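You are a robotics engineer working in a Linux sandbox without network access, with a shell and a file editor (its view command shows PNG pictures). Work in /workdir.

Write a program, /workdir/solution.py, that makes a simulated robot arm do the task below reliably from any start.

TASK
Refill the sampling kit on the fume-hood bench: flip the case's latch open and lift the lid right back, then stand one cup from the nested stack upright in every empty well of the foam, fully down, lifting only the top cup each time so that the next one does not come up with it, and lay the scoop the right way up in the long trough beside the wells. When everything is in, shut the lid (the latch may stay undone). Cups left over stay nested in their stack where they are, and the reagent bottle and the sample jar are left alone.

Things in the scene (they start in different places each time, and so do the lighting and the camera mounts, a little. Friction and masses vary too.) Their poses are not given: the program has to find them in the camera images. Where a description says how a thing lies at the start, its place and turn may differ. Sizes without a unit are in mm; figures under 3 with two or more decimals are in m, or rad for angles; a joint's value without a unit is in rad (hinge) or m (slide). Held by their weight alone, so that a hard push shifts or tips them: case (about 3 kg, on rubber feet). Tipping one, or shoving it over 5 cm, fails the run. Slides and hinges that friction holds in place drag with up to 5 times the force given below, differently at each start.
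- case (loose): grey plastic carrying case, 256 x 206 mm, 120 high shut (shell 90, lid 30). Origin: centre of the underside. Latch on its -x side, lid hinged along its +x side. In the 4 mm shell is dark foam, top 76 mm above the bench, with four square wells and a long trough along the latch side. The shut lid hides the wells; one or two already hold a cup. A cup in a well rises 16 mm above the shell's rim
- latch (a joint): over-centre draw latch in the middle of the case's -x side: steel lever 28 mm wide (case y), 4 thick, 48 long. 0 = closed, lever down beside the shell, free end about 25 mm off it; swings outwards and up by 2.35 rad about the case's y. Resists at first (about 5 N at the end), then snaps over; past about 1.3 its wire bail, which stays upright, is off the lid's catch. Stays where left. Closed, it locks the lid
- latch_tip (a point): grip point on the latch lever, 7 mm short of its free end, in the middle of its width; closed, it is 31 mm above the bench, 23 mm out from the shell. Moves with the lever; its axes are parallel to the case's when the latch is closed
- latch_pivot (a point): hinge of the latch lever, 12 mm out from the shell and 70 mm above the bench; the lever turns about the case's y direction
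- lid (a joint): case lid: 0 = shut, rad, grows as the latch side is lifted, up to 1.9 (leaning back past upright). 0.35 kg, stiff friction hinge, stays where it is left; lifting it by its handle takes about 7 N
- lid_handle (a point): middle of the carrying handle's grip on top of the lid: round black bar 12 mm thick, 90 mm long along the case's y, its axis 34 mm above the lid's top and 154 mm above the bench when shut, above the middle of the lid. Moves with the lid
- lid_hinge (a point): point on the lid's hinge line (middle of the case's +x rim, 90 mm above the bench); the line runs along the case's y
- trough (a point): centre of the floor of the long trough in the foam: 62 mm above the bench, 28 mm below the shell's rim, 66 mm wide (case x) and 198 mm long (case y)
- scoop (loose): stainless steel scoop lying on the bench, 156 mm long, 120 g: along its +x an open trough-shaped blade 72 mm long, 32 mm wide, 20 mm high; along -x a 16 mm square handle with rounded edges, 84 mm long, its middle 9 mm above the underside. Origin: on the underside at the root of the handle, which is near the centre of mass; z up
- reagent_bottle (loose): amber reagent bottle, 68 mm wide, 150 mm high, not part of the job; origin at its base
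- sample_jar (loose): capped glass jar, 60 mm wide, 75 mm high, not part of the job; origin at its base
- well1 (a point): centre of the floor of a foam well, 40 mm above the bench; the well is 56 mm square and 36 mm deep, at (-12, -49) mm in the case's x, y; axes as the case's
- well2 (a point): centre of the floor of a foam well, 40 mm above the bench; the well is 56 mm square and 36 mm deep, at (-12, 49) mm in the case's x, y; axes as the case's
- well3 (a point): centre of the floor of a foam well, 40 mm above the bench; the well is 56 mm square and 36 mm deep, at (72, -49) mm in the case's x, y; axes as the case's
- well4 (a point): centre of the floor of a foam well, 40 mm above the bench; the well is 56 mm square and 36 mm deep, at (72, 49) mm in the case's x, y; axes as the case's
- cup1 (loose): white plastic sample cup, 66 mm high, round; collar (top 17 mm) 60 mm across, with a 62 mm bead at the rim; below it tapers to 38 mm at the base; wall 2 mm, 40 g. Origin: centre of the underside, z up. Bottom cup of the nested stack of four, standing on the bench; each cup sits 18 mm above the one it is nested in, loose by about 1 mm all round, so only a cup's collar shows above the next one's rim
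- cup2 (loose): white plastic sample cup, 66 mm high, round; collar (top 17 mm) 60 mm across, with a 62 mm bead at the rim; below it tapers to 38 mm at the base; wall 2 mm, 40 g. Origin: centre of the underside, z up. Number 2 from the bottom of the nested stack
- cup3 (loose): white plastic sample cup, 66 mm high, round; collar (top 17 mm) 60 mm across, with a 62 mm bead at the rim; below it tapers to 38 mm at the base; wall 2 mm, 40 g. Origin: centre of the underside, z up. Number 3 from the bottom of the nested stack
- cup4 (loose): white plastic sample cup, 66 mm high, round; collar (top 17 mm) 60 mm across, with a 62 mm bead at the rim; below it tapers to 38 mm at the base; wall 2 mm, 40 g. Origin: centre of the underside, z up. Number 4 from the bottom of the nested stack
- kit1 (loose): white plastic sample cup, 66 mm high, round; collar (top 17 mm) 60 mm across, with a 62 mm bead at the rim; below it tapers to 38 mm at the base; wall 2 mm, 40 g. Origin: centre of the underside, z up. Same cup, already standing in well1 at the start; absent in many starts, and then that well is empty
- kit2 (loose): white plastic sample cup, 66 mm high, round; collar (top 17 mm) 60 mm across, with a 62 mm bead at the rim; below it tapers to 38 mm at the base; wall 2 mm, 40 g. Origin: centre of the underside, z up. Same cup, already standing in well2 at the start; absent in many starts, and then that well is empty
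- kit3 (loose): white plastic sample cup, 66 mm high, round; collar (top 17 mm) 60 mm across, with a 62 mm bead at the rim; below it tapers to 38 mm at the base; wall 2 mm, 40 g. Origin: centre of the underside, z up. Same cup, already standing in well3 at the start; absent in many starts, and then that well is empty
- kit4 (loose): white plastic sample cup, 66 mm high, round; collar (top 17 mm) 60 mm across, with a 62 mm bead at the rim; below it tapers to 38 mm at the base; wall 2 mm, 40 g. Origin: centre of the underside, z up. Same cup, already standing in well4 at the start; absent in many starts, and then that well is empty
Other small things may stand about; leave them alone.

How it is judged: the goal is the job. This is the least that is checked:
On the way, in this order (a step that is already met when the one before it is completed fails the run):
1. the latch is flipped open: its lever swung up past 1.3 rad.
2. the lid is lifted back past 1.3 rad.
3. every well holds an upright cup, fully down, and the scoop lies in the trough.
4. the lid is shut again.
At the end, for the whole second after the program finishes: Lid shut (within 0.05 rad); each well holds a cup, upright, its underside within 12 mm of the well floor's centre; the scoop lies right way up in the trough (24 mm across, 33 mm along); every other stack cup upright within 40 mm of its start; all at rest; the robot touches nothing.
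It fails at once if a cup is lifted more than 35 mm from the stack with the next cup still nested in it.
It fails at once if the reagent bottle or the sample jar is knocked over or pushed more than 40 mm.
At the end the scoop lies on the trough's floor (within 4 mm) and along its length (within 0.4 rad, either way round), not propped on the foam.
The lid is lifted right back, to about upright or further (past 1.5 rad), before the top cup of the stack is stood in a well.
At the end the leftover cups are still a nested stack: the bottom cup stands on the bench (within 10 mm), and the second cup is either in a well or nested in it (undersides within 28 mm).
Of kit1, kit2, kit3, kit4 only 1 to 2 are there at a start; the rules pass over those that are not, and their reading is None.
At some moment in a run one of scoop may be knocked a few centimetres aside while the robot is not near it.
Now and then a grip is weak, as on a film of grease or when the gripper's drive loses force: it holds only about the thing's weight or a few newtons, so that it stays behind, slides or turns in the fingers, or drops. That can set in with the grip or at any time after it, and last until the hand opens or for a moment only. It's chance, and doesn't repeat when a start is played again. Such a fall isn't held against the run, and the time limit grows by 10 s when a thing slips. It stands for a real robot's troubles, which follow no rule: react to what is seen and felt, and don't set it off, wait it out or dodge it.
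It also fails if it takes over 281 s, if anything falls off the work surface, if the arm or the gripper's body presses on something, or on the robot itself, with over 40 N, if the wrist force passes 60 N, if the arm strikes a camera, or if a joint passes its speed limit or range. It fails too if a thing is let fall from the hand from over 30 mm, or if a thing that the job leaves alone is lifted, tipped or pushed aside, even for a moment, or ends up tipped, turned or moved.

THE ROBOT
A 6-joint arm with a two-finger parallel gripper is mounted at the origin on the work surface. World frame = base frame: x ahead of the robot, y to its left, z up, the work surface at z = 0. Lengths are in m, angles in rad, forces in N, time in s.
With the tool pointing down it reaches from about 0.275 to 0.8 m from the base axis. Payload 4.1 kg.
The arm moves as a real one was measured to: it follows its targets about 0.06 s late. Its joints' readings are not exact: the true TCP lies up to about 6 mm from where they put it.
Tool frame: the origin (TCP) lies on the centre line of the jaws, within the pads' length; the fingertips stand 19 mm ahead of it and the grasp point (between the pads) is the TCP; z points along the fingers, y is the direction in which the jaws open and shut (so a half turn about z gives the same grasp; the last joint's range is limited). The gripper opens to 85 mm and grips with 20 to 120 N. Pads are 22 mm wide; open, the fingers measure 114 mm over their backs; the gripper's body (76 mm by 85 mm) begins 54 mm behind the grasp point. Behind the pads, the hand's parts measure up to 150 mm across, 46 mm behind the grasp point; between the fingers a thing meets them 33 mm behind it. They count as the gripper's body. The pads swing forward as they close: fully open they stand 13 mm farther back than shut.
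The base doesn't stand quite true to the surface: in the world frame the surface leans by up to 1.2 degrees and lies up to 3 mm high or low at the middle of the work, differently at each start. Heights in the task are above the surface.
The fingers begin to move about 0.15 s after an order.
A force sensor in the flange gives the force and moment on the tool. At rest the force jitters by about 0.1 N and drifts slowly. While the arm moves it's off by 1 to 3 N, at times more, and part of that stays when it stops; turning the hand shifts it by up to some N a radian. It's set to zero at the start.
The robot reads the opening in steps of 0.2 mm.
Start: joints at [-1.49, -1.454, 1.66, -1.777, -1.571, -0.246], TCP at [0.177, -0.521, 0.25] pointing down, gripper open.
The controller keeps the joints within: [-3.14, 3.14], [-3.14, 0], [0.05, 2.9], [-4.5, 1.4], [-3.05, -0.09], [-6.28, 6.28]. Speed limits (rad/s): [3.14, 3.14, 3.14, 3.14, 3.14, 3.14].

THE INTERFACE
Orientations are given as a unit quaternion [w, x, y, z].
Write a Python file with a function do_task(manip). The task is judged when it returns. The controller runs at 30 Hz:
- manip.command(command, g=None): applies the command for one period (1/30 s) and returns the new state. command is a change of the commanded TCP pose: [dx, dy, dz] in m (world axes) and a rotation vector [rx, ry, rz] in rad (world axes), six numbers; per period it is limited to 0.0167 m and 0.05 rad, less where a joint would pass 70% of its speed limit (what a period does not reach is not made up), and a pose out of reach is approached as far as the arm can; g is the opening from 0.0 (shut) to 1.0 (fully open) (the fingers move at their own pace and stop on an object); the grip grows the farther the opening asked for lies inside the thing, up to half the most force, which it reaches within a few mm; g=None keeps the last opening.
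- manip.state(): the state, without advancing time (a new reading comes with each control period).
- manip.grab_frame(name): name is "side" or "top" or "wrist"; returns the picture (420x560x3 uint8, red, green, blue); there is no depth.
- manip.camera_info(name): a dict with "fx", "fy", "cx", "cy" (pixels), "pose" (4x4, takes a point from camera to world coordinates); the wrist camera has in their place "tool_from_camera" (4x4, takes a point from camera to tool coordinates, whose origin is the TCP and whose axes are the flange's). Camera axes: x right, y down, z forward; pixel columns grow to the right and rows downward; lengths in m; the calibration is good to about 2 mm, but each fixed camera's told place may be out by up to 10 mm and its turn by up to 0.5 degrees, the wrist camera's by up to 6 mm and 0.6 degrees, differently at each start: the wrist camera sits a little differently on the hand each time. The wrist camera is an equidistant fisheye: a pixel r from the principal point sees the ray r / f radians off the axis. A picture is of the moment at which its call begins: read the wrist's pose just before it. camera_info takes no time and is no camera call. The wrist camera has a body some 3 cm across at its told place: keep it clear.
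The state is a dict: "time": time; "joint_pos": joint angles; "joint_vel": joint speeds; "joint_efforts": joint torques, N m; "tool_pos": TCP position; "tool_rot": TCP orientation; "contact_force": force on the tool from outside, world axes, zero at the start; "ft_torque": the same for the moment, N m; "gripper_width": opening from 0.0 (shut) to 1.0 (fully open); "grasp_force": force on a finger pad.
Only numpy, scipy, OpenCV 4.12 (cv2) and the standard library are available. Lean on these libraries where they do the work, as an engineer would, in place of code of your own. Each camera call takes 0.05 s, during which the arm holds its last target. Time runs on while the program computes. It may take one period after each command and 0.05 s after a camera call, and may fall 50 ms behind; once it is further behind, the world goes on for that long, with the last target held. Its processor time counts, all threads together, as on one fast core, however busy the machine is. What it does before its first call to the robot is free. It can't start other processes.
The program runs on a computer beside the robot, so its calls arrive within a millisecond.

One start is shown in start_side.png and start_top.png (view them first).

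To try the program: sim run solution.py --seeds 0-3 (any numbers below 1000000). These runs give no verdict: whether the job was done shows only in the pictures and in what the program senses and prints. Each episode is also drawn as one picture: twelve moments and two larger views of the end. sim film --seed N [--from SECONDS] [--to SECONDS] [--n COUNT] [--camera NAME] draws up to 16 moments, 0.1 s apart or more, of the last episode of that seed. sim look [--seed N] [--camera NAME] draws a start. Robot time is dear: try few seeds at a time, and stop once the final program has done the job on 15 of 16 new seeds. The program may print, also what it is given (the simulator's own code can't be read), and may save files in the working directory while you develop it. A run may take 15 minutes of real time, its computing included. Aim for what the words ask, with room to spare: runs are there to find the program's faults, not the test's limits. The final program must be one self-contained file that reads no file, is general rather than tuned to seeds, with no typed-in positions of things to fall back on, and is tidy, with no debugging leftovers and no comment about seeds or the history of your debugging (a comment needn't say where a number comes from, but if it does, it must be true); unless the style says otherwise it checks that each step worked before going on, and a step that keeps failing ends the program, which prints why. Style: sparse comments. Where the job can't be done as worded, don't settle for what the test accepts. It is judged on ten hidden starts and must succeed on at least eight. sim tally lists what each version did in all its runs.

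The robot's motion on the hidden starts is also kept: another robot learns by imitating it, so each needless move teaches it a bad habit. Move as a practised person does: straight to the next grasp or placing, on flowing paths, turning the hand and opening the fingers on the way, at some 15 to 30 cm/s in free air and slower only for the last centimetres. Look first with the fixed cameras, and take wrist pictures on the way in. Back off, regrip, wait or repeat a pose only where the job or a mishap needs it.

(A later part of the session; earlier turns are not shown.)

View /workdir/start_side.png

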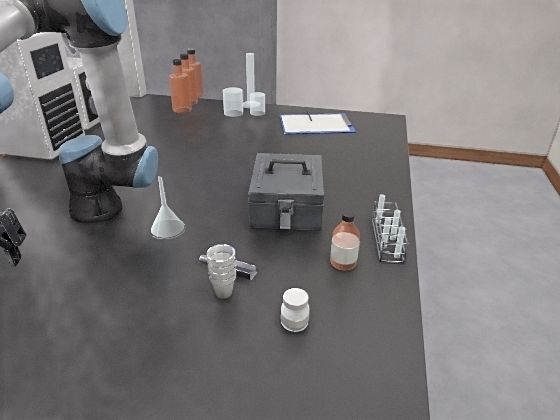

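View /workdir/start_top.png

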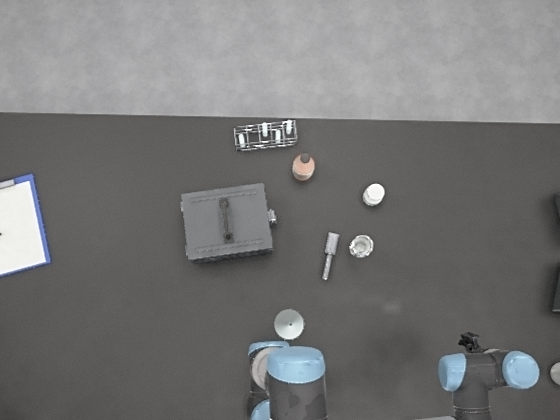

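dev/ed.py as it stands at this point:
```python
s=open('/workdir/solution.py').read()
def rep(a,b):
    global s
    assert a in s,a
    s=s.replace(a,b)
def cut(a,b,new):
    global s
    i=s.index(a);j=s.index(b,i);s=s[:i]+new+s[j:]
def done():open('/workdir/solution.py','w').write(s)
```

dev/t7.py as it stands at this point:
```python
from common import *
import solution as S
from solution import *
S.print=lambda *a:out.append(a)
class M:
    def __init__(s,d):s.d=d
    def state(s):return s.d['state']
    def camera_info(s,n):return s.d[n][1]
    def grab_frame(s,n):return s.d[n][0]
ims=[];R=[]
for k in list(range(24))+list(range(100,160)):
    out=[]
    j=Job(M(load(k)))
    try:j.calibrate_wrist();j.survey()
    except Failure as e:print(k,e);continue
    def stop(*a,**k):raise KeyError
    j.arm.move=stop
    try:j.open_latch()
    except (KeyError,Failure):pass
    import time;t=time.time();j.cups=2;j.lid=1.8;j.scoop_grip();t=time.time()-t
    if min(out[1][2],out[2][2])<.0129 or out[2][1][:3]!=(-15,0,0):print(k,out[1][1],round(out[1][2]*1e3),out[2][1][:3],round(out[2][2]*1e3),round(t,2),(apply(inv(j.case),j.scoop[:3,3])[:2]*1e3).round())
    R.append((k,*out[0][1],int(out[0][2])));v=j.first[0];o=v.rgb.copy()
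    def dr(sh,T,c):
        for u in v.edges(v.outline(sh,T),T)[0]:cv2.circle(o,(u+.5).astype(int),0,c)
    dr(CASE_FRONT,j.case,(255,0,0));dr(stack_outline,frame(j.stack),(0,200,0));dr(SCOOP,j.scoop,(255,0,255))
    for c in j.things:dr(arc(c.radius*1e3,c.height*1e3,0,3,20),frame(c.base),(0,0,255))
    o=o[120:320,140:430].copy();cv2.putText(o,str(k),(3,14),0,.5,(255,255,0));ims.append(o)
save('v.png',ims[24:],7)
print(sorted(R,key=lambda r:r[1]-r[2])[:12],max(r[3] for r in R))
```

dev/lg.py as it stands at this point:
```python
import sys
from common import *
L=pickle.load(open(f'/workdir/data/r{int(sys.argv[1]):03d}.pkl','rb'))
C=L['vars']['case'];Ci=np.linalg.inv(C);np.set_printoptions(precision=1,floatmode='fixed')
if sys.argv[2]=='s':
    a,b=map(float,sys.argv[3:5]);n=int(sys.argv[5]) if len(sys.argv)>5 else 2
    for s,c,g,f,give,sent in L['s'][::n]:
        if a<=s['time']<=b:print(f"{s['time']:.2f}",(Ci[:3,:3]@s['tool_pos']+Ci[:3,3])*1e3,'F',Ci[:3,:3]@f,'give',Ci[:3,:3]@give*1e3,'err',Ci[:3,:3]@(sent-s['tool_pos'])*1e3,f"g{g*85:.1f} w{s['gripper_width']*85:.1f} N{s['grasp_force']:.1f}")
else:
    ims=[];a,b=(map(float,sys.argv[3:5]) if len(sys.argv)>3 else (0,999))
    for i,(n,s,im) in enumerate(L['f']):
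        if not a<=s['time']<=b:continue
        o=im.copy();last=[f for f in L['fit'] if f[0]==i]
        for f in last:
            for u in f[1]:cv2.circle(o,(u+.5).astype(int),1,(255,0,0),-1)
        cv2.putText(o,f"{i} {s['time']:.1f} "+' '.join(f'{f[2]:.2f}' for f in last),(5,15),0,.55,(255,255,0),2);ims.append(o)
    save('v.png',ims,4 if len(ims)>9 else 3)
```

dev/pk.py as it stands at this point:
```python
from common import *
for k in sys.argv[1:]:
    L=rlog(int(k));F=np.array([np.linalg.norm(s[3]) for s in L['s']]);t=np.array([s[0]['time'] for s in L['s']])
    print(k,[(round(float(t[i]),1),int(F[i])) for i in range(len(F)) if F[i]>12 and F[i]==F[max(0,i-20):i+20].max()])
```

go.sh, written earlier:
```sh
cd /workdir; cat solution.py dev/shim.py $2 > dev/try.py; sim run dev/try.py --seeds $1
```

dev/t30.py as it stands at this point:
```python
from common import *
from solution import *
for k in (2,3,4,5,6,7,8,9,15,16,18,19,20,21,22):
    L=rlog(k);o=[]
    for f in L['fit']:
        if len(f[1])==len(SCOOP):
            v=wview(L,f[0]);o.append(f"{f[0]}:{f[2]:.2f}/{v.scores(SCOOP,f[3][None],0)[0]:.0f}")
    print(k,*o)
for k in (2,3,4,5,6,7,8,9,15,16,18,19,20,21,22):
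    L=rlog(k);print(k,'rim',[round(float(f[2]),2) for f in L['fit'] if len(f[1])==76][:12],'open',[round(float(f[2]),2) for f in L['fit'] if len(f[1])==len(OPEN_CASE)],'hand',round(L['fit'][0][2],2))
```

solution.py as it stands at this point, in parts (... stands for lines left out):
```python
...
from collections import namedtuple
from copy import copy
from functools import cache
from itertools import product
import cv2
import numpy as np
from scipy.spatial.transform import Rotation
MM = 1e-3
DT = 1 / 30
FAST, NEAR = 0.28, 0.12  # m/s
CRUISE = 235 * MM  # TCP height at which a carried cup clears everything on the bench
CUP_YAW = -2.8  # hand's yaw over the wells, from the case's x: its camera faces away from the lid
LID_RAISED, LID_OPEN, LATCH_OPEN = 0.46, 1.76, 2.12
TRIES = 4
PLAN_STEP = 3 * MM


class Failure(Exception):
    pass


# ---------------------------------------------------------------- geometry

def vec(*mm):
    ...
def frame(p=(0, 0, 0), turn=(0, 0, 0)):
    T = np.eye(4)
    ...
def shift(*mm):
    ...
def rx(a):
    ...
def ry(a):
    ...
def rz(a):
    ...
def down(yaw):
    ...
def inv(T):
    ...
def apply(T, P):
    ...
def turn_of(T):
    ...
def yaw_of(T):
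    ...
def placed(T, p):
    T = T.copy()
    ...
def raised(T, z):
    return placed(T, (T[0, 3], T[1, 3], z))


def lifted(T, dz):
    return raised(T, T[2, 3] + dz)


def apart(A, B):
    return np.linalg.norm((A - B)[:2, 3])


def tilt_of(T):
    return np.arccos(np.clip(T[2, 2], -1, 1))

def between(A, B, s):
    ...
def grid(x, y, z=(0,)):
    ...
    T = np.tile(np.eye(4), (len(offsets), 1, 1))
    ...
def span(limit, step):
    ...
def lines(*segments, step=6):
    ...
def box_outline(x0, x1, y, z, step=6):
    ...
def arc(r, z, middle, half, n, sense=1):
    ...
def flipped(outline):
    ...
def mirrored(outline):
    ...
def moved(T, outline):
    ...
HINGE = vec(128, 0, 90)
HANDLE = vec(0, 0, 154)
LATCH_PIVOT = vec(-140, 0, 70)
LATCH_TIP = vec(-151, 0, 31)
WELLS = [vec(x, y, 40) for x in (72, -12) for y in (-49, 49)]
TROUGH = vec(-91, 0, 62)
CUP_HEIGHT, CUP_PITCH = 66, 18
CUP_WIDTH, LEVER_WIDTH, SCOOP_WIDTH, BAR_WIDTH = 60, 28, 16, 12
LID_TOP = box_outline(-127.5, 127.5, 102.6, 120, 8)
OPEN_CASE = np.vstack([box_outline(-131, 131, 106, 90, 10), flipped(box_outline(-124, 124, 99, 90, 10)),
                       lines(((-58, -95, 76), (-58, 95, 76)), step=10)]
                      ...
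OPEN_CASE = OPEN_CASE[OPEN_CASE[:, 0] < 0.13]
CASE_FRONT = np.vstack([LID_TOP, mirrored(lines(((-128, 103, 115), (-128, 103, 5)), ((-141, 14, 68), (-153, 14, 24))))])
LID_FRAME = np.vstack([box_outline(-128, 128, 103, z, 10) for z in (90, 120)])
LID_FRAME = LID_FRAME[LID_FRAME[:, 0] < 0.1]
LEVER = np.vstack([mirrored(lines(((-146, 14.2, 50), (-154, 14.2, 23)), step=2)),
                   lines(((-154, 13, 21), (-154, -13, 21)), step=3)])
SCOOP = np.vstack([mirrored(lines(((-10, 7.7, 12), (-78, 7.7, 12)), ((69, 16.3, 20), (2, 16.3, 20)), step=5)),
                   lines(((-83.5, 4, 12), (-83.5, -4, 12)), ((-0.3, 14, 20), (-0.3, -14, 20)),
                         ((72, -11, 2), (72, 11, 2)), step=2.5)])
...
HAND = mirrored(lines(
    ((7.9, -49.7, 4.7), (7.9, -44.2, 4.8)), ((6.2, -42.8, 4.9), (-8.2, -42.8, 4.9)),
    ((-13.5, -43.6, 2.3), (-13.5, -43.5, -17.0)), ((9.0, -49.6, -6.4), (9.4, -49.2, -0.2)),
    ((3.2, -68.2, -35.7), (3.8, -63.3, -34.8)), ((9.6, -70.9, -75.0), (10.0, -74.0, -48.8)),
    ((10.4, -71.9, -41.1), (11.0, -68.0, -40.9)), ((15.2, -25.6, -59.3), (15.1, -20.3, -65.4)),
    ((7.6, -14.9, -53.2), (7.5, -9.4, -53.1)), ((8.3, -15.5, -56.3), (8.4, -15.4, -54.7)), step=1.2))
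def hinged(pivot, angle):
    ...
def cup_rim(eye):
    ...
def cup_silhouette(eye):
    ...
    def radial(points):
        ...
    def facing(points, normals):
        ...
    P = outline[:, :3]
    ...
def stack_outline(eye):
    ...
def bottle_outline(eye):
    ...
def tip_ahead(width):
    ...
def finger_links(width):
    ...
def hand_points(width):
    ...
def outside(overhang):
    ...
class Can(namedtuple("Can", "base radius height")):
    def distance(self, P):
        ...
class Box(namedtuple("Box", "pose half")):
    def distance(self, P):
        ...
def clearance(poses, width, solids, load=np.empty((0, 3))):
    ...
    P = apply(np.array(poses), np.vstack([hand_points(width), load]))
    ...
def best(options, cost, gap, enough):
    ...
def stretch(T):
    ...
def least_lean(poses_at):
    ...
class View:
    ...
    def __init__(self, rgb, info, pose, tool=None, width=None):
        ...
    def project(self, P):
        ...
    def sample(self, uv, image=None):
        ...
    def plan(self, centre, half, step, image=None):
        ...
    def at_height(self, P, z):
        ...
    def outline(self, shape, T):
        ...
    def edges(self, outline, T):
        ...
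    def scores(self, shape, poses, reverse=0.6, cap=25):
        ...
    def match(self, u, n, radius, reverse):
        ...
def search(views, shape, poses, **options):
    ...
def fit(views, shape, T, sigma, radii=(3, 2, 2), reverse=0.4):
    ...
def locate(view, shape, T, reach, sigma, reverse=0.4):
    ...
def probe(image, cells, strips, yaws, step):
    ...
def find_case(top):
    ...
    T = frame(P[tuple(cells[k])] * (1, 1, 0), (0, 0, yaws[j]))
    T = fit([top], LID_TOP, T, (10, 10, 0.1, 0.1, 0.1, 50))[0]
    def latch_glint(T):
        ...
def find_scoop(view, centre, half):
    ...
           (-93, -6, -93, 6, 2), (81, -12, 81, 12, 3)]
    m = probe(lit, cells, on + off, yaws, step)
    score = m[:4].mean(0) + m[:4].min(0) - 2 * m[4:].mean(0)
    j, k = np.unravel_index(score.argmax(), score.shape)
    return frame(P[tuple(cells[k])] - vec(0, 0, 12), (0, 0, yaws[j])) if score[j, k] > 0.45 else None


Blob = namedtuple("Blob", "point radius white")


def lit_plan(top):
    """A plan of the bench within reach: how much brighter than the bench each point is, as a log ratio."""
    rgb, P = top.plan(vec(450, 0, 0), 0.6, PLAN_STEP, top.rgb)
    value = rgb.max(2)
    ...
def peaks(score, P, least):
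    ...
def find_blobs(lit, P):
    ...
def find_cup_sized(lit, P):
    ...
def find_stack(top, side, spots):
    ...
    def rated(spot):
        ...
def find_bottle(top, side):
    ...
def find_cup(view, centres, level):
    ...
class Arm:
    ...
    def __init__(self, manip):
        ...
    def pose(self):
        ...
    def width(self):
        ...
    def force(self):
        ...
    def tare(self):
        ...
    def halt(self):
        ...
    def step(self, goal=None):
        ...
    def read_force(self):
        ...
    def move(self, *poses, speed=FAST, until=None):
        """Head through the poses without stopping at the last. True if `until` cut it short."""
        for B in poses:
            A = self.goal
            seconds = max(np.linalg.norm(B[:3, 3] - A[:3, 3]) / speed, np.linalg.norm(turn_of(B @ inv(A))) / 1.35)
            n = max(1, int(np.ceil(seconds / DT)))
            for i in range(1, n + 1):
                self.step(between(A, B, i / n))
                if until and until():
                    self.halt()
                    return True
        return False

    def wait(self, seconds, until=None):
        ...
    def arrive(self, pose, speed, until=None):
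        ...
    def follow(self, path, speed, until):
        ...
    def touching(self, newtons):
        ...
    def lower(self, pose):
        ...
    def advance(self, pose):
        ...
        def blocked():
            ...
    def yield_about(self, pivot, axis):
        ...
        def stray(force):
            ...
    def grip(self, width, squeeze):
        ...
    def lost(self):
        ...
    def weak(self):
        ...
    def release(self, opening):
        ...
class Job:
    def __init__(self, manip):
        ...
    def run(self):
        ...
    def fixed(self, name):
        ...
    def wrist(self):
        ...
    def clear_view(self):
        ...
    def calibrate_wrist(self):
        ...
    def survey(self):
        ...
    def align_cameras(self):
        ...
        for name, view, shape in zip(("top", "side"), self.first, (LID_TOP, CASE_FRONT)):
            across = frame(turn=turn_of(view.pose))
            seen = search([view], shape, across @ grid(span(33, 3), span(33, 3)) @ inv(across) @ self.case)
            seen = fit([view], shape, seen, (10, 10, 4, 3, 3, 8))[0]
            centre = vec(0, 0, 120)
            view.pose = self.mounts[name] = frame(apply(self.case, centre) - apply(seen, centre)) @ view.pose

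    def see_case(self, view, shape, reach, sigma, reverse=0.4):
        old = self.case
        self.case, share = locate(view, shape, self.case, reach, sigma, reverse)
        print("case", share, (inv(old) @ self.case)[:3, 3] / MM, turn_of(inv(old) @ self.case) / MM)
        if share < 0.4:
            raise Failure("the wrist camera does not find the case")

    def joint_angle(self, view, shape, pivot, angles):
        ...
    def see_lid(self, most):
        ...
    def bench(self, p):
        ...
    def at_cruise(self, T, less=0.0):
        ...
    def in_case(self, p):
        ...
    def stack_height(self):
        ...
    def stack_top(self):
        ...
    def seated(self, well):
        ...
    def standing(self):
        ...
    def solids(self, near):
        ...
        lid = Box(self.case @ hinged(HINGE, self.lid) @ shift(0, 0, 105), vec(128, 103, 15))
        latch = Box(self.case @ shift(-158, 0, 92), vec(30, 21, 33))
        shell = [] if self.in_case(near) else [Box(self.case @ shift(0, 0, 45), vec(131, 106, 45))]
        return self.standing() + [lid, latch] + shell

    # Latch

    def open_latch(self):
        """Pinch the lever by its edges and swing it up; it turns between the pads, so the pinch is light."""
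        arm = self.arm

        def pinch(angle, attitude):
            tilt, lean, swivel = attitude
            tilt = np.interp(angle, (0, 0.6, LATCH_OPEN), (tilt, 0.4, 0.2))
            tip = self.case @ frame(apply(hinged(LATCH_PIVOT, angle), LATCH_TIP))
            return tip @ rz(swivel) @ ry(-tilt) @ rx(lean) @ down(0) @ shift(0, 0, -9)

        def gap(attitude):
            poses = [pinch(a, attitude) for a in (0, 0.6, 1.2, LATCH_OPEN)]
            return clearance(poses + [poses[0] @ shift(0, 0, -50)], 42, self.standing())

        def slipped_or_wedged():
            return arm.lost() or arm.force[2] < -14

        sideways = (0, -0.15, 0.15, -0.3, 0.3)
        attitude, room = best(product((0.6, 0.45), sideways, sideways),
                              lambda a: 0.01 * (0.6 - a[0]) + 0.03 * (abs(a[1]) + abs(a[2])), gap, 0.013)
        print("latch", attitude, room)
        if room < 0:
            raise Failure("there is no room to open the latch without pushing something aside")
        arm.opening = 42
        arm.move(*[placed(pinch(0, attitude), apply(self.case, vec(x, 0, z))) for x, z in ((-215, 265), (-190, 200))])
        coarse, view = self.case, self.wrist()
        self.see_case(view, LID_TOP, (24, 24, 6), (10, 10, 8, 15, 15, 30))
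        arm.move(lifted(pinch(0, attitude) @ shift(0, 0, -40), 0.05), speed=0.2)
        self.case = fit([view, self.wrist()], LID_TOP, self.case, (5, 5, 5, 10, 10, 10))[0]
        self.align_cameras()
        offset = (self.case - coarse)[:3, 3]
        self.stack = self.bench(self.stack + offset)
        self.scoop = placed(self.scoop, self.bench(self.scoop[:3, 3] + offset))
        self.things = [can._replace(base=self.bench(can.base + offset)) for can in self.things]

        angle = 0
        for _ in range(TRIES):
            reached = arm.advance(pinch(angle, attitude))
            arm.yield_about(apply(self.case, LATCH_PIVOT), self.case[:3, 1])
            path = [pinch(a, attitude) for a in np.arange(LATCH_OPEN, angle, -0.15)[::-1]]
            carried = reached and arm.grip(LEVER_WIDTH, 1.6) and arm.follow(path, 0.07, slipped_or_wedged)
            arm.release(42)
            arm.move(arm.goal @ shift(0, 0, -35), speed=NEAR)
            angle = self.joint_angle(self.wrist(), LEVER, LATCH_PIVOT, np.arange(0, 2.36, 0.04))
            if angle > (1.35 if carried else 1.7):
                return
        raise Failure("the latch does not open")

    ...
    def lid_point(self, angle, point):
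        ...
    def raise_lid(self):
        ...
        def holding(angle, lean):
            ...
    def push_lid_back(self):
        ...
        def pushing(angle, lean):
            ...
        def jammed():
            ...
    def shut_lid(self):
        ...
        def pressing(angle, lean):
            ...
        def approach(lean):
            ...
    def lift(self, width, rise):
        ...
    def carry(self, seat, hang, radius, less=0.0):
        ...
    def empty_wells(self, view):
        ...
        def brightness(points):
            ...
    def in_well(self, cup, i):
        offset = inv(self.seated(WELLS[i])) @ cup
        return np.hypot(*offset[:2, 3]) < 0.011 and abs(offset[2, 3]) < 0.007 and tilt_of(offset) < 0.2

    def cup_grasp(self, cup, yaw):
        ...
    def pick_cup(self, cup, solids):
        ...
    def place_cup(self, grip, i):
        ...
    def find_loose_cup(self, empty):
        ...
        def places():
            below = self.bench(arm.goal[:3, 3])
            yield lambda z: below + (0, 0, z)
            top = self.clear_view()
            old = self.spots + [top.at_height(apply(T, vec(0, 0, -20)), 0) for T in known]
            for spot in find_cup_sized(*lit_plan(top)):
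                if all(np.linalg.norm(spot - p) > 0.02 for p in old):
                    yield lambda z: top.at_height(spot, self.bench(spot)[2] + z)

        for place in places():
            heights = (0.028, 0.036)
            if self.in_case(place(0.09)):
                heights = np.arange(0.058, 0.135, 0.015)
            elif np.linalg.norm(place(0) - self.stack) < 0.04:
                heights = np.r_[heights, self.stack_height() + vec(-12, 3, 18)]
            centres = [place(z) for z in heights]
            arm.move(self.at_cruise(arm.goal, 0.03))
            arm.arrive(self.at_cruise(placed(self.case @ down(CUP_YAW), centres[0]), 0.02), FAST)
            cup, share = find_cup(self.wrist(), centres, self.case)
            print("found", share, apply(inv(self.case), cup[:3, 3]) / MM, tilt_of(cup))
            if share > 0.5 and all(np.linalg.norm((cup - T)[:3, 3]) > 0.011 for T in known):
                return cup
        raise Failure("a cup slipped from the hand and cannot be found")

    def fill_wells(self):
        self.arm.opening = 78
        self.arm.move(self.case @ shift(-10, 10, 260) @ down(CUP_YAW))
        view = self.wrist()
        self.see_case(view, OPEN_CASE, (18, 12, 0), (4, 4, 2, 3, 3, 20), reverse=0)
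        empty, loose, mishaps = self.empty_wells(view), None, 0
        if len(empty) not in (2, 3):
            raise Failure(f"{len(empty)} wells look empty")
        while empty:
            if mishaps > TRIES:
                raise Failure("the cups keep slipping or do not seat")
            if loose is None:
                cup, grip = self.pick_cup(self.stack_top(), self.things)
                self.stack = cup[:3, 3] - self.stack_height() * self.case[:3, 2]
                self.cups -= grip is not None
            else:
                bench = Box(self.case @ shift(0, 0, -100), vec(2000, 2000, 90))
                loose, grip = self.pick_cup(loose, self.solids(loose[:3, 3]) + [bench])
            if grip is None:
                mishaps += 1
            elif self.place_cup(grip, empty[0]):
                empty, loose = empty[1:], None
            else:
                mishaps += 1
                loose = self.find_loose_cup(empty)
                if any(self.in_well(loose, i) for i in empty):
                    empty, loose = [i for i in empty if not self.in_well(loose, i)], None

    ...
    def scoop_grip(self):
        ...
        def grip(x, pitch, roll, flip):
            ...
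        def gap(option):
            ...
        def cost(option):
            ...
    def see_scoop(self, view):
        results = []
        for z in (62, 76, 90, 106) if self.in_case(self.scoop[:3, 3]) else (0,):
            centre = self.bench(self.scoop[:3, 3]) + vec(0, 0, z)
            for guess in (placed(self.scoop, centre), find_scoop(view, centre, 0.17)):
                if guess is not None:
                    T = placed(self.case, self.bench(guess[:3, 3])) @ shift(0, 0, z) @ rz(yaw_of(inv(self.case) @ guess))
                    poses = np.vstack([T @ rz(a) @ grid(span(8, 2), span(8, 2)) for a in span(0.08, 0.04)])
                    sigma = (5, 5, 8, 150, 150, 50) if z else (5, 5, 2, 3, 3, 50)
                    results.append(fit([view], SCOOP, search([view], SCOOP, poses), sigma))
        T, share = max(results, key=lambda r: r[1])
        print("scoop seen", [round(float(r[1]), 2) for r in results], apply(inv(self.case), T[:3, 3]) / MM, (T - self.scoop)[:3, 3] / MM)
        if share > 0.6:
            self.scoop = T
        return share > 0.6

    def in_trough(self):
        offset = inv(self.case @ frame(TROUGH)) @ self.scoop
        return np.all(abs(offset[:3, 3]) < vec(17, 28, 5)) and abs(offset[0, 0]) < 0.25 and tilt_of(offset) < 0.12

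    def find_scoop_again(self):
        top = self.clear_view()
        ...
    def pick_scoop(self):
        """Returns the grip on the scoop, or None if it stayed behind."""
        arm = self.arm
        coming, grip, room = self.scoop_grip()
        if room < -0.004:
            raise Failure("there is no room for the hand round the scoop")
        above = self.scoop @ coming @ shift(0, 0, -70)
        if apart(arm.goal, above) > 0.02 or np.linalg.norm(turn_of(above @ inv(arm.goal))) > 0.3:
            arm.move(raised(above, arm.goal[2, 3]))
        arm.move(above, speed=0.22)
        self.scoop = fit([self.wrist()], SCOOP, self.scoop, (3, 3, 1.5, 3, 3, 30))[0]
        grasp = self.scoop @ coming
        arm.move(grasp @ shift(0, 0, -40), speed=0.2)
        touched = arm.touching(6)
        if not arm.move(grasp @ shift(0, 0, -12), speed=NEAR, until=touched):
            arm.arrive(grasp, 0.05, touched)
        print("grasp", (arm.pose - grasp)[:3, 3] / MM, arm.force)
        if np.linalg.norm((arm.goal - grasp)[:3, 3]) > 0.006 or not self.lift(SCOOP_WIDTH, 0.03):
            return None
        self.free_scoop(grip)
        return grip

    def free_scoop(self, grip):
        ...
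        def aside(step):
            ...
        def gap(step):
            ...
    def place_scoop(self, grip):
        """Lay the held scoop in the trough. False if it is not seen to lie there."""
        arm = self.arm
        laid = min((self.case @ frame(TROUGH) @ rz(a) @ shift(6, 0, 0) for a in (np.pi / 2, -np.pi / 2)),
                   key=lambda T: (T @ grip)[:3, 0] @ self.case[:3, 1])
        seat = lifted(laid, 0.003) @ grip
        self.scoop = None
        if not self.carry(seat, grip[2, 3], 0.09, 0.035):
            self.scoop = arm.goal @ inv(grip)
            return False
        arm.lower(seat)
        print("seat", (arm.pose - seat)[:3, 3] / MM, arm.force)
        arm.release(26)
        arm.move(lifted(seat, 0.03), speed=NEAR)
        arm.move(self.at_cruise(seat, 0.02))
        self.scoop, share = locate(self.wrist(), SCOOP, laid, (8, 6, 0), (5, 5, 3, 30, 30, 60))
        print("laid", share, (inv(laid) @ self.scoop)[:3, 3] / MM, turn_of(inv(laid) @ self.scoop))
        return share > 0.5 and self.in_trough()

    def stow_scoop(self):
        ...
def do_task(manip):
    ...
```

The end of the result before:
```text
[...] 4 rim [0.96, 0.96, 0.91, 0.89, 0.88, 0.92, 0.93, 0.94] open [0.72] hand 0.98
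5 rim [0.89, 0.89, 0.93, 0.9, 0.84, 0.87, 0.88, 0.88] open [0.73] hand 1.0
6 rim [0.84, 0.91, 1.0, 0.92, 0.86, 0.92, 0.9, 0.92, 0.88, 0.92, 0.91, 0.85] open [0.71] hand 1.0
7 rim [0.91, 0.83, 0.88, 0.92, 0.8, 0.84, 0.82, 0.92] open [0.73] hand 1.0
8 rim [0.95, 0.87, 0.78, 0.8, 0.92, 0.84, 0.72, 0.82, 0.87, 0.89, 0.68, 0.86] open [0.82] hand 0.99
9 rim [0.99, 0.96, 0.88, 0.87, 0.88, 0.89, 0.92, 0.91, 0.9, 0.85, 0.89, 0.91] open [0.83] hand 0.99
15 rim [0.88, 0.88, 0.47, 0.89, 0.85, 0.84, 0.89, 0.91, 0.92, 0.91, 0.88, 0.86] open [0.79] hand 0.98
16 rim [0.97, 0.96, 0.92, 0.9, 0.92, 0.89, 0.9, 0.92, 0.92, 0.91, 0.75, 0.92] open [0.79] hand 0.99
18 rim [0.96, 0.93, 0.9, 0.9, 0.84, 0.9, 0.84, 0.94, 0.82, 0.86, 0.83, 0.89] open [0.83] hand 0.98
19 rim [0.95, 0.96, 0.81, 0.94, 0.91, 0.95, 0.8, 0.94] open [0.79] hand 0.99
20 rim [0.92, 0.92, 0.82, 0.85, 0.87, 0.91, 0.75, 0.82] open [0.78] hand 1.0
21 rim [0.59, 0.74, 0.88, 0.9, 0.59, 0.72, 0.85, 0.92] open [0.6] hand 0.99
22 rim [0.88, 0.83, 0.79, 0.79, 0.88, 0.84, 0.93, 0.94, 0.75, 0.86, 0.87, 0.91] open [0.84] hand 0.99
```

```bash
cd /workdir/dev; cat > e.py <<'E'
from ed import *
rep('''Blob = namedtuple''','''def fit_scoop(view, guess, sigma):
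    """The scoop's pose near a guess, and the contrast along its outline there."""
    poses = np.vstack([guess @ rz(a) @ grid(span(8, 2), span(8, 2)) for a in span(0.08, 0.04)])
    T = fit([view], SCOOP, search([view], SCOOP, poses), sigma)[0]
    return T, view.scores(SCOOP, T[None], reverse=0, cap=40)[0]


Blob = namedtuple''')
cut("                    poses = np.vstack([T @ rz(a)","    def in_trough","""                    results.append(fit_scoop(view, T, (5, 5, 8, 150, 150, 50) if z else (5, 5, 2, 3, 3, 50)))
        T, contrast = max(results, key=lambda r: r[1])
        print("scoop seen", [round(float(r[1]), 2) for r in results], apply(inv(self.case), T[:3, 3]) / MM, (T - self.scoop)[:3, 3] / MM)
        if contrast > SCOOP_CONTRAST:
            self.scoop = T
        return contrast > SCOOP_CONTRAST

""")
rep("PLAN_STEP = 3 * MM\n","PLAN_STEP = 3 * MM\nSCOOP_CONTRAST = 15  # grey levels across its outline, for the scoop to count as seen\n")
rep("self.scoop = fit([self.wrist()], SCOOP, self.scoop, (3, 3, 1.5, 3, 3, 30))[0]","self.scoop = fit_scoop(self.wrist(), self.scoop, (3, 3, 1.5, 3, 3, 30))[0]")
rep("self.scoop, share = locate(self.wrist(), SCOOP, laid, (8, 6, 0), (5, 5, 3, 30, 30, 60))","self.scoop, contrast = fit_scoop(self.wrist(), laid, (5, 5, 3, 30, 30, 60))")
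rep('print("laid", share','print("laid", contrast')
rep("return share > 0.5 and self.in_trough()","return contrast > SCOOP_CONTRAST and self.in_trough()")
rep("< vec(17, 28, 5))","< vec(17, 28, 8))")
rep("abs(offset[2, 3]) < 0.007 and","abs(offset[2, 3]) < 0.009 and")
rep("[:3, 3]) > 0.006 or not self.lift","[:3, 3]) > 0.008 or not self.lift")
# survey correction
cut("        offset = (self.case - coarse)","        angle = 0\n","""        self.correct_survey(frame((self.case - coarse)[:3, 3]))

""")
rep('''    def see_case(''','''    def correct_survey(self, T):
        self.stack = self.bench(apply(T, self.stack))
        self.scoop = placed(T @ self.scoop, self.bench(apply(T, self.scoop[:3, 3])))
        self.things = [can._replace(base=self.bench(apply(T, can.base))) for can in self.things]

    def see_case(''')
rep("""                self.stack = cup[:3, 3] - self.stack_height() * self.case[:3, 2]
""","""                self.anchor_stack(cup[:3, 3] - self.stack_height() * self.case[:3, 2])
""")
rep('''    def fill_wells(''','''    def anchor_stack(self, base):
        """The survey is true at the case; turn it about there to agree with where the stack is found."""
        origin = self.case[:3, 3]
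        lever = self.stack - origin
        angle = np.cross(lever, base - self.stack)[2] / (lever @ lever)
        self.correct_survey(frame(origin) @ rz(angle) @ frame(-origin))
        self.stack = base

    def fill_wells(''')
# latch
rep("@ rx(lean) @ down(0) @ shift(0, 0, -9)","@ rx(lean) @ down(0) @ shift(-4, 0, -11)")
rep("Pinch the lever by its edges and swing it up; it turns between the pads, so the pinch is light.","Pinch the lever's edges lightly with the pads' corners, where it can turn, and swing it up.")
rep("""            return arm.lost() or arm.force[2] < -14
""","""            # Between skewed pads the lever may wedge, and the pull would then lift the case.
            return arm.lost() or -arm.force[2] > (14 if any(attitude[1:]) else 18)
""")
cut("            arm.release(42)","    # Lid","""            angle = min(np.arange(0, LATCH_OPEN, 0.1), key=lambda a: np.linalg.norm(pinch(a, attitude) - arm.pose))
            arm.release(42)
            arm.move(arm.goal @ shift(0, 0, -35), speed=NEAR)
            if not carried:
                angle = self.joint_angle(self.wrist(), LEVER, LATCH_PIVOT, (angle + np.arange(-0.6, 0.2, 0.04)).clip(0))
            if angle > 1.6:
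                return
        raise Failure("the latch does not open")

""")
done()
E
python3 e.py; sed -i 's/f\[3\]\[None\],0)/f[3][None],0,40)/' t30.py; python3 t30.py | head -15;python3 t7.py 2>&1 | grep -v "(0.6, 0, 0) 13"; grep -n "def open_latch" -A55 ../solution.py
```

```text
2 22:0.78/40 22:0.74/40 23:0.80/39
3 18:0.92/40 18:0.92/40 19:0.86/40
4 18:0.99/38 18:0.93/38 19:0.94/38
5 18:0.87/40 18:0.87/40 19:0.92/39
6 22:0.05/4 22:0.74/37 23:0.96/39
7 18:0.86/39 18:0.65/30 19:0.85/39 20:0.97/40
8 23:0.87/27 23:0.91/27 24:0.88/25 25:0.77/29
9 27:0.12/3 27:0.97/39 28:0.95/40 29:0.83/36
15 28:0.27/8 28:0.88/39 29:0.96/39 30:1.00/40 30:1.00/40 31:0.97/40 32:0.89/39
16 22:0.30/12 22:0.81/40 23:0.75/37 24:0.95/36
18 22:0.18/6 22:0.82/40 23:0.87/40 24:0.86/39
19 21:0.22/8 21:0.97/39 22:0.97/40 23:0.95/40
20 18:0.75/38 18:0.79/38 19:0.74/32 20:0.84/28
21 19:0.58/29 19:0.51/20 21:0.31/37 21:0.42/37 23:0.36/36 23:0.32/33 25:0.36/36 25:0.28/33 27:0.32/36 27:0.27/33
22 26:0.82/32 26:0.79/32 27:0.71/25 28:0.81/31
14 (0.6, -0.3, -0.15) -13 (-60, 0, 0) 13 0.01 [-342.   36.]
129 (0.6, -0.3, -0.15) 12 (-15, 0, 0) 13 0.0 [-286.  171.]
158 (0.45, 0.15, 0) 13 (-15, 0.25, 0.15) 2 0.19 [-180.  -51.]
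[(153, 95, 74, 1), (112, 118, 94, 1), (119, 106, 77, 5), (123, 101, 72, 1), (116, 101, 66, 2), (127, 113, 78, 2), (140, 109, 72, 2), (149, 106, 68, 2), (106, 104, 65, 2), (137, 114, 73, 2), (12, 111, 69, 2), (114, 106, 64, 1)] 5
851:    def open_latch(self):
852-        """Pinch the lever's edges lightly with the pads' corners, where it can turn, and swing it up."""
853-        arm = self.arm
854-
855-        def pinch(angle, attitude):
856-            tilt, lean, swivel = attitude
857-            tilt = np.interp(angle, (0, 0.6, LATCH_OPEN), (tilt, 0.4, 0.2))
858-            tip = self.case @ frame(apply(hinged(LATCH_PIVOT, angle), LATCH_TIP))
859-            return tip @ rz(swivel) @ ry(-tilt) @ rx(lean) @ down(0) @ shift(-4, 0, -11)
860-
861-        def gap(attitude):
862-            poses = [pinch(a, attitude) for a in (0, 0.6, 1.2, LATCH_OPEN)]
863-            return clearance(poses + [poses[0] @ shift(0, 0, -50)], 42, self.standing())
864-
865-        def slipped_or_wedged():
866-            # Between skewed pads the lever may wedge, and the pull would then lift the case.
867-            return arm.lost() or -arm.force[2] > (14 if any(attitude[1:]) else 18)
868-
869-        sideways = (0, -0.15, 0.15, -0.3, 0.3)
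870-        attitude, room = best(product((0.6, 0.45), sideways, sideways),
871-                              lambda a: 0.01 * (0.6 - a[0]) + 0.03 * (abs(a[1]) + abs(a[2])), gap, 0.013)
872-        print("latch", attitude, room)
873-        if room < 0:
874-            raise Failure("there is no room to open the latch without pushing something aside")
875-        arm.opening = 42
876-        arm.move(*[placed(pinch(0, attitude), apply(self.case, vec(x, 0, z))) for x, z in ((-215, 265), (-190, 200))])
877-        coarse, view = self.case, self.wrist()
878-        self.see_case(view, LID_TOP, (24, 24, 6), (10, 10, 8, 15, 15, 30))
879-        arm.move(lifted(pinch(0, attitude) @ shift(0, 0, -40), 0.05), speed=0.2)
880-        self.case = fit([view, self.wrist()], LID_TOP, self.case, (5, 5, 5, 10, 10, 10))[0]
881-        self.align_cameras()
882-        self.correct_survey(frame((self.case - coarse)[:3, 3]))
883-
884-        angle = 0
885-        for _ in range(TRIES):
886-            reached = arm.advance(pinch(angle, attitude))
887-            arm.yield_about(apply(self.case, LATCH_PIVOT), self.case[:3, 1])
888-            path = [pinch(a, attitude) for a in np.arange(LATCH_OPEN, angle, -0.15)[::-1]]
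889-            carried = reached and arm.grip(LEVER_WIDTH, 1.6) and arm.follow(path, 0.07, slipped_or_wedged)
890-            angle = min(np.arange(0, LATCH_OPEN, 0.1), key=lambda a: np.linalg.norm(pinch(a, attitude) - arm.pose))
891-            arm.release(42)
892-            arm.move(arm.goal @ shift(0, 0, -35), speed=NEAR)
893-            if not carried:
894-                angle = self.joint_angle(self.wrist(), LEVER, LATCH_PIVOT, (angle + np.arange(-0.6, 0.2, 0.04)).clip(0))
895-            if angle > 1.6:
896-                return
897-        raise Failure("the latch does not open")
898-
899-    # Lid
900-
901-    def lid_point(self, angle, point):
902-        return self.case @ frame(apply(hinged(HINGE, angle), point))
903-
904-    def raise_lid(self):
905-        """Lift the lid ajar by its handle. Further up, the pull on the handle would drag the case along."""
906-        arm = self.arm
```

```bash
cd /workdir/dev; cat > e.py <<'E'
from ed import *
rep("SCOOP_CONTRAST = 15","SCOOP_CONTRAST = 18")
rep("""            angle = min(np.arange(0, LATCH_OPEN, 0.1), key=lambda a: np.linalg.norm(pinch(a, attitude) - arm.pose))
""","""            angle = min(np.arange(0, LATCH_OPEN, 0.1), key=lambda a: distance(pinch(a, attitude), arm.pose))
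""")
rep("def apart(A, B):\n","def distance(A, B):\n    return np.linalg.norm((A - B)[:3, 3])\n\n\ndef apart(A, B):\n    \"\"\"Distance as seen from above.\"\"\"\n")
rep("np.linalg.norm(B[:3, 3] - A[:3, 3]) / speed","distance(A, B) / speed")
rep("np.linalg.norm((cup - T)[:3, 3])","distance(cup, T)")
rep("np.linalg.norm((arm.goal - grasp)[:3, 3])","distance(arm.goal, grasp)")
cut("        sideways = (0,",'        print("latch"','''        def cost(attitude):
            skew = abs(attitude[1]) + abs(attitude[2])
            return 0.01 * (0.6 - attitude[0]) + 0.005 * (skew > 0) + 0.02 * skew

        sideways = (0, -0.15, 0.15, -0.3, 0.3)
        attitude, room = best(product((0.6, 0.45), sideways, sideways), cost, gap, 0.013)
''')
rep("""                angle = self.joint_angle(self.wrist(), LEVER, LATCH_PIVOT, (angle + np.arange(-0.6, 0.2, 0.04)).clip(0))
""","""                near = np.arange(max(0, angle - 0.6), angle + 0.2, 0.04)
                angle = self.joint_angle(self.wrist(), LEVER, LATCH_PIVOT, near)
""")
done()
E
python3 e.py; python3 t7.py 2>&1 | grep -v "(0.6, 0, 0) 13"; cd ..; for s in 143 158; do dev/go.sh $s | grep -v "held\|seat\|cup yaw"; done; cd dev;python3 lg.py 23 s 4.6 7.2 5 | cut -c1-55,100-;python3 lg.py 24 s 4.4 7 5 | cut -c1-55,100-; python3 pk.py 23 24
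```

```text
14 (0.6, -0.3, -0.15) -13 (-60, 0, 0) 13 0.01 [-342.   36.]
129 (0.6, -0.3, -0.15) 12 (-15, 0, 0) 13 0.0 [-286.  171.]
158 (0.45, 0, 0) 5 (-15, 0.25, 0.15) 2 0.1 [-180.  -51.]
[(153, 95, 74, 1), (112, 118, 94, 1), (119, 106, 77, 5), (123, 101, 72, 1), (116, 101, 66, 2), (127, 113, 78, 2), (140, 109, 72, 2), (149, 106, 68, 2), (106, 104, 65, 2), (137, 114, 73, 2), (12, 111, 69, 2), (114, 106, 64, 1)] 5
seed 143: ran (55.81 s, 0.23 s of it while the program computed)
  peaks (forces smoothed over 0.04 s; joint_speed as a share of its limit): {'wrist_N': 30.24, 'joint_speed': 0.7}
  printed:
    [0.3] stack [103, 54] 3
    [0.3] latch (0.6, 0, 0) 0.013
    [2.9] case 1.0 [-1.591  5.691  3.073] [ -7.47  -18.406  26.062]
    [8.2] case 0.933 [1.43  0.103 2.612] [  3.249   1.225 -13.809]
    [10.8] lid 0.472
    [15.0] angle 1.79
    [15.8] case 0.588 [-2.737 -2.743 -2.265] [-0.088  0.066 16.985]
    [15.8] wells [1.749 0.63  1.774 0.64 ]
    [19.0] rim 0.75 [ 9.8   -2.953  6.84 ] 0.023
    [25.2] placed 0.897 [-5.11   0.1    3.135] 0.038
    [29.1] rim 0.743 [-0.345  0.255 -0.867] 0.022
    [35.1] placed 0.844 [-0.826  0.288  3.533] 0.019
    [35.6] scoop (-15, 0.5, 0, 3.141592653589793) 0.013
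    [37.7] scoop seen [30.6, 20.33] [-475.573 -225.924   -0.326] [ 5.009  0.019 -0.299]
    [37.7] scoop (-15, 0.5, 0, 3.141592653589793) 0.013
    [38.8] grasp [-8.571 -0.351 15.481] [-5.903  1.743 16.125]
    [38.8] scoop (-15, 0.5, 0, 3.141592653589793) 0.013
    [39.2] scoop seen [38.11, 38.1] [-474.815 -224.924    0.897] [2.261 0.193 0.913]
    [39.2] scoop (-15, 0.5, 0, 3.141592653589793) 0.013
    [40.1] grasp [-7.353 -0.369 13.762] [-6.653  1.574 23.92 ]
    [40.1] scoop (-15, 0.5, 0, 3.141592653589793) 0.013
    [40.5] scoop seen [38.29, 38.28] [-475.312 -227.061    1.015] [ 2.534 -0.082  1.027]
    [40.5] scoop (-15, 0.5, 0, 3.141592653589793) 0.011
    [41.4] grasp [-6.907 -0.398 13.595] [-5.937  0.462 23.767]
    [41.4] scoop (-15, 0.5, 0, 3.141592653589793) 0.012
    [41.8] scoop seen [38.66, 38.66] [-475.684 -229.27     1.239] [2.69  0.011 1.254]
    [41.8] scoop (-72, -0.25, 0, 3.141592653589793) 0.013
    [43.6] grasp [-4.914 -0.115  0.237] [-0.393 -0.447 -0.826]
    [44.4] free [0. 0. 0.] 0.006
    [48.5] laid 39.541 [ 0.068 -1.381 -0.721] [ 0.005 -0.055 -0.002]
    [54.4] shut 0.969 [ 0.001  0.001 -0.006] [3.57  4.542 1.99 ]
    WEAK at 38.92 after 0.1 [(12.8, 30.0), (0.5, 30.0), (0.0, 30.0), (0.0, 30.0), (0.0, 30.0), (0.0, 30.0), (0.0, 30.0), (0.0, 30.0), (0.0, 30.0), (0.0, 30.0), (0.0, 30.0), (0.0, 30.0), (0.0, 30.0), (0.0, 30.0), (0.0, 30.0), (0.0, 30.0), (0.0, 30.0), (19.2, 30.0), (14.7, 30.0), (1.2, 30.0), (0.0, 30.0), (0.0, 30.0), (0.0, 30.0)]
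    WEAK at 44.29 after 0.23 [(60.0, 14.3), (12.5, 15.6), (64.8, 14.1), (64.9, 14.1), (64.9, 14.1), (64.9, 14.1), (64.9, 14.1), (64.9, 14.1), (64.9, 14.1), (64.9, 14.1), (64.9, 14.1), (64.9, 14.1), (64.9, 14.1), (64.9, 14.1), (64.9, 14.1), (64.9, 14.1), (64.9, 14.1), (64.9, 14.1), (64.9, 14.1), (64.9, 14.1), (64.9, 14.1), (64.9, 14.1), (64.9, 14.1)]
    log 23
seed 143 drawn, picture: /workdir/pics/film_109_143.png
1 run
seed 158: ran (50.17 s, 0.52 s of it while the program computed)
  peaks (forces smoothed over 0.04 s; joint_speed as a share of its limit): {'wrist_N': 23.53, 'joint_speed': 0.54}
  printed:
    [0.5] stack [116, 56] 2
    [0.5] latch (0.45, 0, 0) 0.005
    [2.9] case 1.0 [ 8.84  -4.586  1.294] [ 0.82   6.116 17.345]
    [8.2] case 0.903 [0.901 0.465 1.072] [ 3.913  1.412 -4.037]
    [10.7] lid 0.473
    [15.0] angle 1.76
    [15.8] case 0.844 [ 2.126 -0.702 -1.63 ] [0.043 0.52  7.698]
    [15.8] wells [1.665 0.699 0.647 0.667]
    [17.4] rim 0.868 [3.185 1.973 3.042] 0.012
    [22.1] placed 0.833 [-0.518  0.2    3.883] 0.009
    [24.4] rim 0.849 [-0.347  0.723 -1.65 ] 0.012
    [28.9] placed 0.877 [ 0.057 -0.233  2.75 ] 0.009
    [31.0] rim 0.901 [-0.373  0.414 -0.518] 0.012
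    [35.5] placed 0.859 [0.581 0.46  3.463] 0.016
    [36.1] scoop (-15, 0.5, 0.15, 0) 0.003
    [37.2] scoop seen [26.93, 26.74] [-179.75   -53.931    1.214] [5.264 4.629 1.144]
    [37.3] scoop (-15, 0.25, 0.3, 0) 0.004
    [38.8] grasp [-0.048  0.001  0.073] [-0.937 -0.513 -0.7  ]
    [39.5] free [-0.   -0.04  0.  ] 0.006
    [43.0] laid 31.692 [-0.052 -2.546  2.877] [-0.015  0.011  0.044]
    [48.8] shut 0.978 [ 0.001 -0.007 -0.001] [0.938 2.189 1.505]
    log 24
seed 158 drawn, picture: /workdir/pics/film_110_158.png
1 run
4.76 [-159.3    3.1   37.3] F [-0.7  0.3  2.2] give [0.N24.0
4.92 [-159.4    3.2   37.4] F [ 0.3 -0.1  1.0] give [0.N23.9
5.09 [-163.0    3.3   39.1] F [ 4.9 -2.6 -3.9] give [0.N23.5
5.26 [-170.5    3.5   44.5] F [ 5.7 -3.3 -6.4] give [-0.9 N23.0
5.42 [-177.3    3.6   51.9] F [ 3.9 -2.0 -7.0] give [-0.9 N22.8
5.59 [-182.5    3.7   60.6] F [ 1.6 -0.3 -6.8] give [-0.9 N22.7
5.76 [-185.6    3.7   70.3] F [ 0.6 -0.0 -6.9] give [-0.9 N22.9
5.92 [-186.2    3.7   80.5] F [-2.9  0.4 -7.0] give [-0.9 N23.1
6.09 [-184.4    3.7   90.6] F [-6.8  0.1 -7.1] give [-0.9 N23.2
6.26 [-180.3    3.6  100.0] F [-10.2   1.9  -3.7] give w26.9 N22.9
6.42 [-175.3    3.5  107.4] F [-13.2   2.4   1.0] give w26.9 N22.5
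6.59 [-173.7    3.5  109.5] F [-11.0   2.4   0.3] give w26.9 N22.3
6.76 [-173.0    3.5  109.6] F [-0.2 -0.1  0.3] give [-0N0.0
6.92 [-173.3    3.7  112.2] F [ 0.4 -0.4 -0.8] give [-0.0 N0.0
7.09 [-176.2    3.7  126.8] F [-0.4 -0.3 -1.3] give [-0.0 N0.0
4.43 [-162.4    1.0   39.3] F [-0.1 -0.2  0.6] give [0.N0.0
4.60 [-162.4    1.0   39.4] F [-0.1 -0.3  0.5] give [0.N0.0
4.77 [-162.5    0.9   39.5] F [-0.3 -0.8  1.6] give [0.N24.3
4.93 [-163.3    1.0   39.7] F [ 1.7 -1.5 -0.6] give [0.N24.1
5.10 [-169.0    1.1   42.4] F [ 6.9 -3.7 -5.5] give [-0.9 N23.3
5.27 [-177.1    1.2   48.2] F [ 5.6 -2.5 -5.6] give [-0.9 N22.5
5.43 [-183.8    1.2   56.0] F [ 3.3 -1.7 -5.6] give [-0.9 N22.3
5.60 [-188.4    1.2   65.1] F [ 2.0 -2.7 -6.3] give [-0.9 N22.3
5.77 [-190.5    1.2   75.1] F [-0.9 -2.6 -7.0] give [-0.9 N22.2
5.93 [-190.2    1.3   85.4] F [-3.0 -2.6 -6.1] give [-0.8 N21.8
6.10 [-187.6    1.2   95.5] F [-7.6 -2.0 -4.3] give [-0N21.1
6.27 [-182.9    1.1  104.7] F [-10.0  -0.9  -0.7] give .8 N20.4
6.43 [-178.8    1.0  110.2] F [-11.9  -0.3   2.6] give w26.8 N20.2
6.60 [-178.5    1.0  110.9] F [-9.7 -2.0  1.6] give [-0.8 N20.1
6.77 [-177.4    1.4  110.6] F [-0.1 -0.1 -0.2] give [-0.0 N0.0
6.93 [-178.6    1.5  117.4] F [ 0.5  0.6 -0.6] give [-0.0 N0.0
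23 [(6.4, 14), (10.3, 14), (38.9, 29), (40.2, 34), (41.5, 32), (53.8, 20)]
24 [(6.4, 12), (9.9, 13), (21.9, 27), (32.1, 14), (42.3, 21), (48.1, 18)]
```

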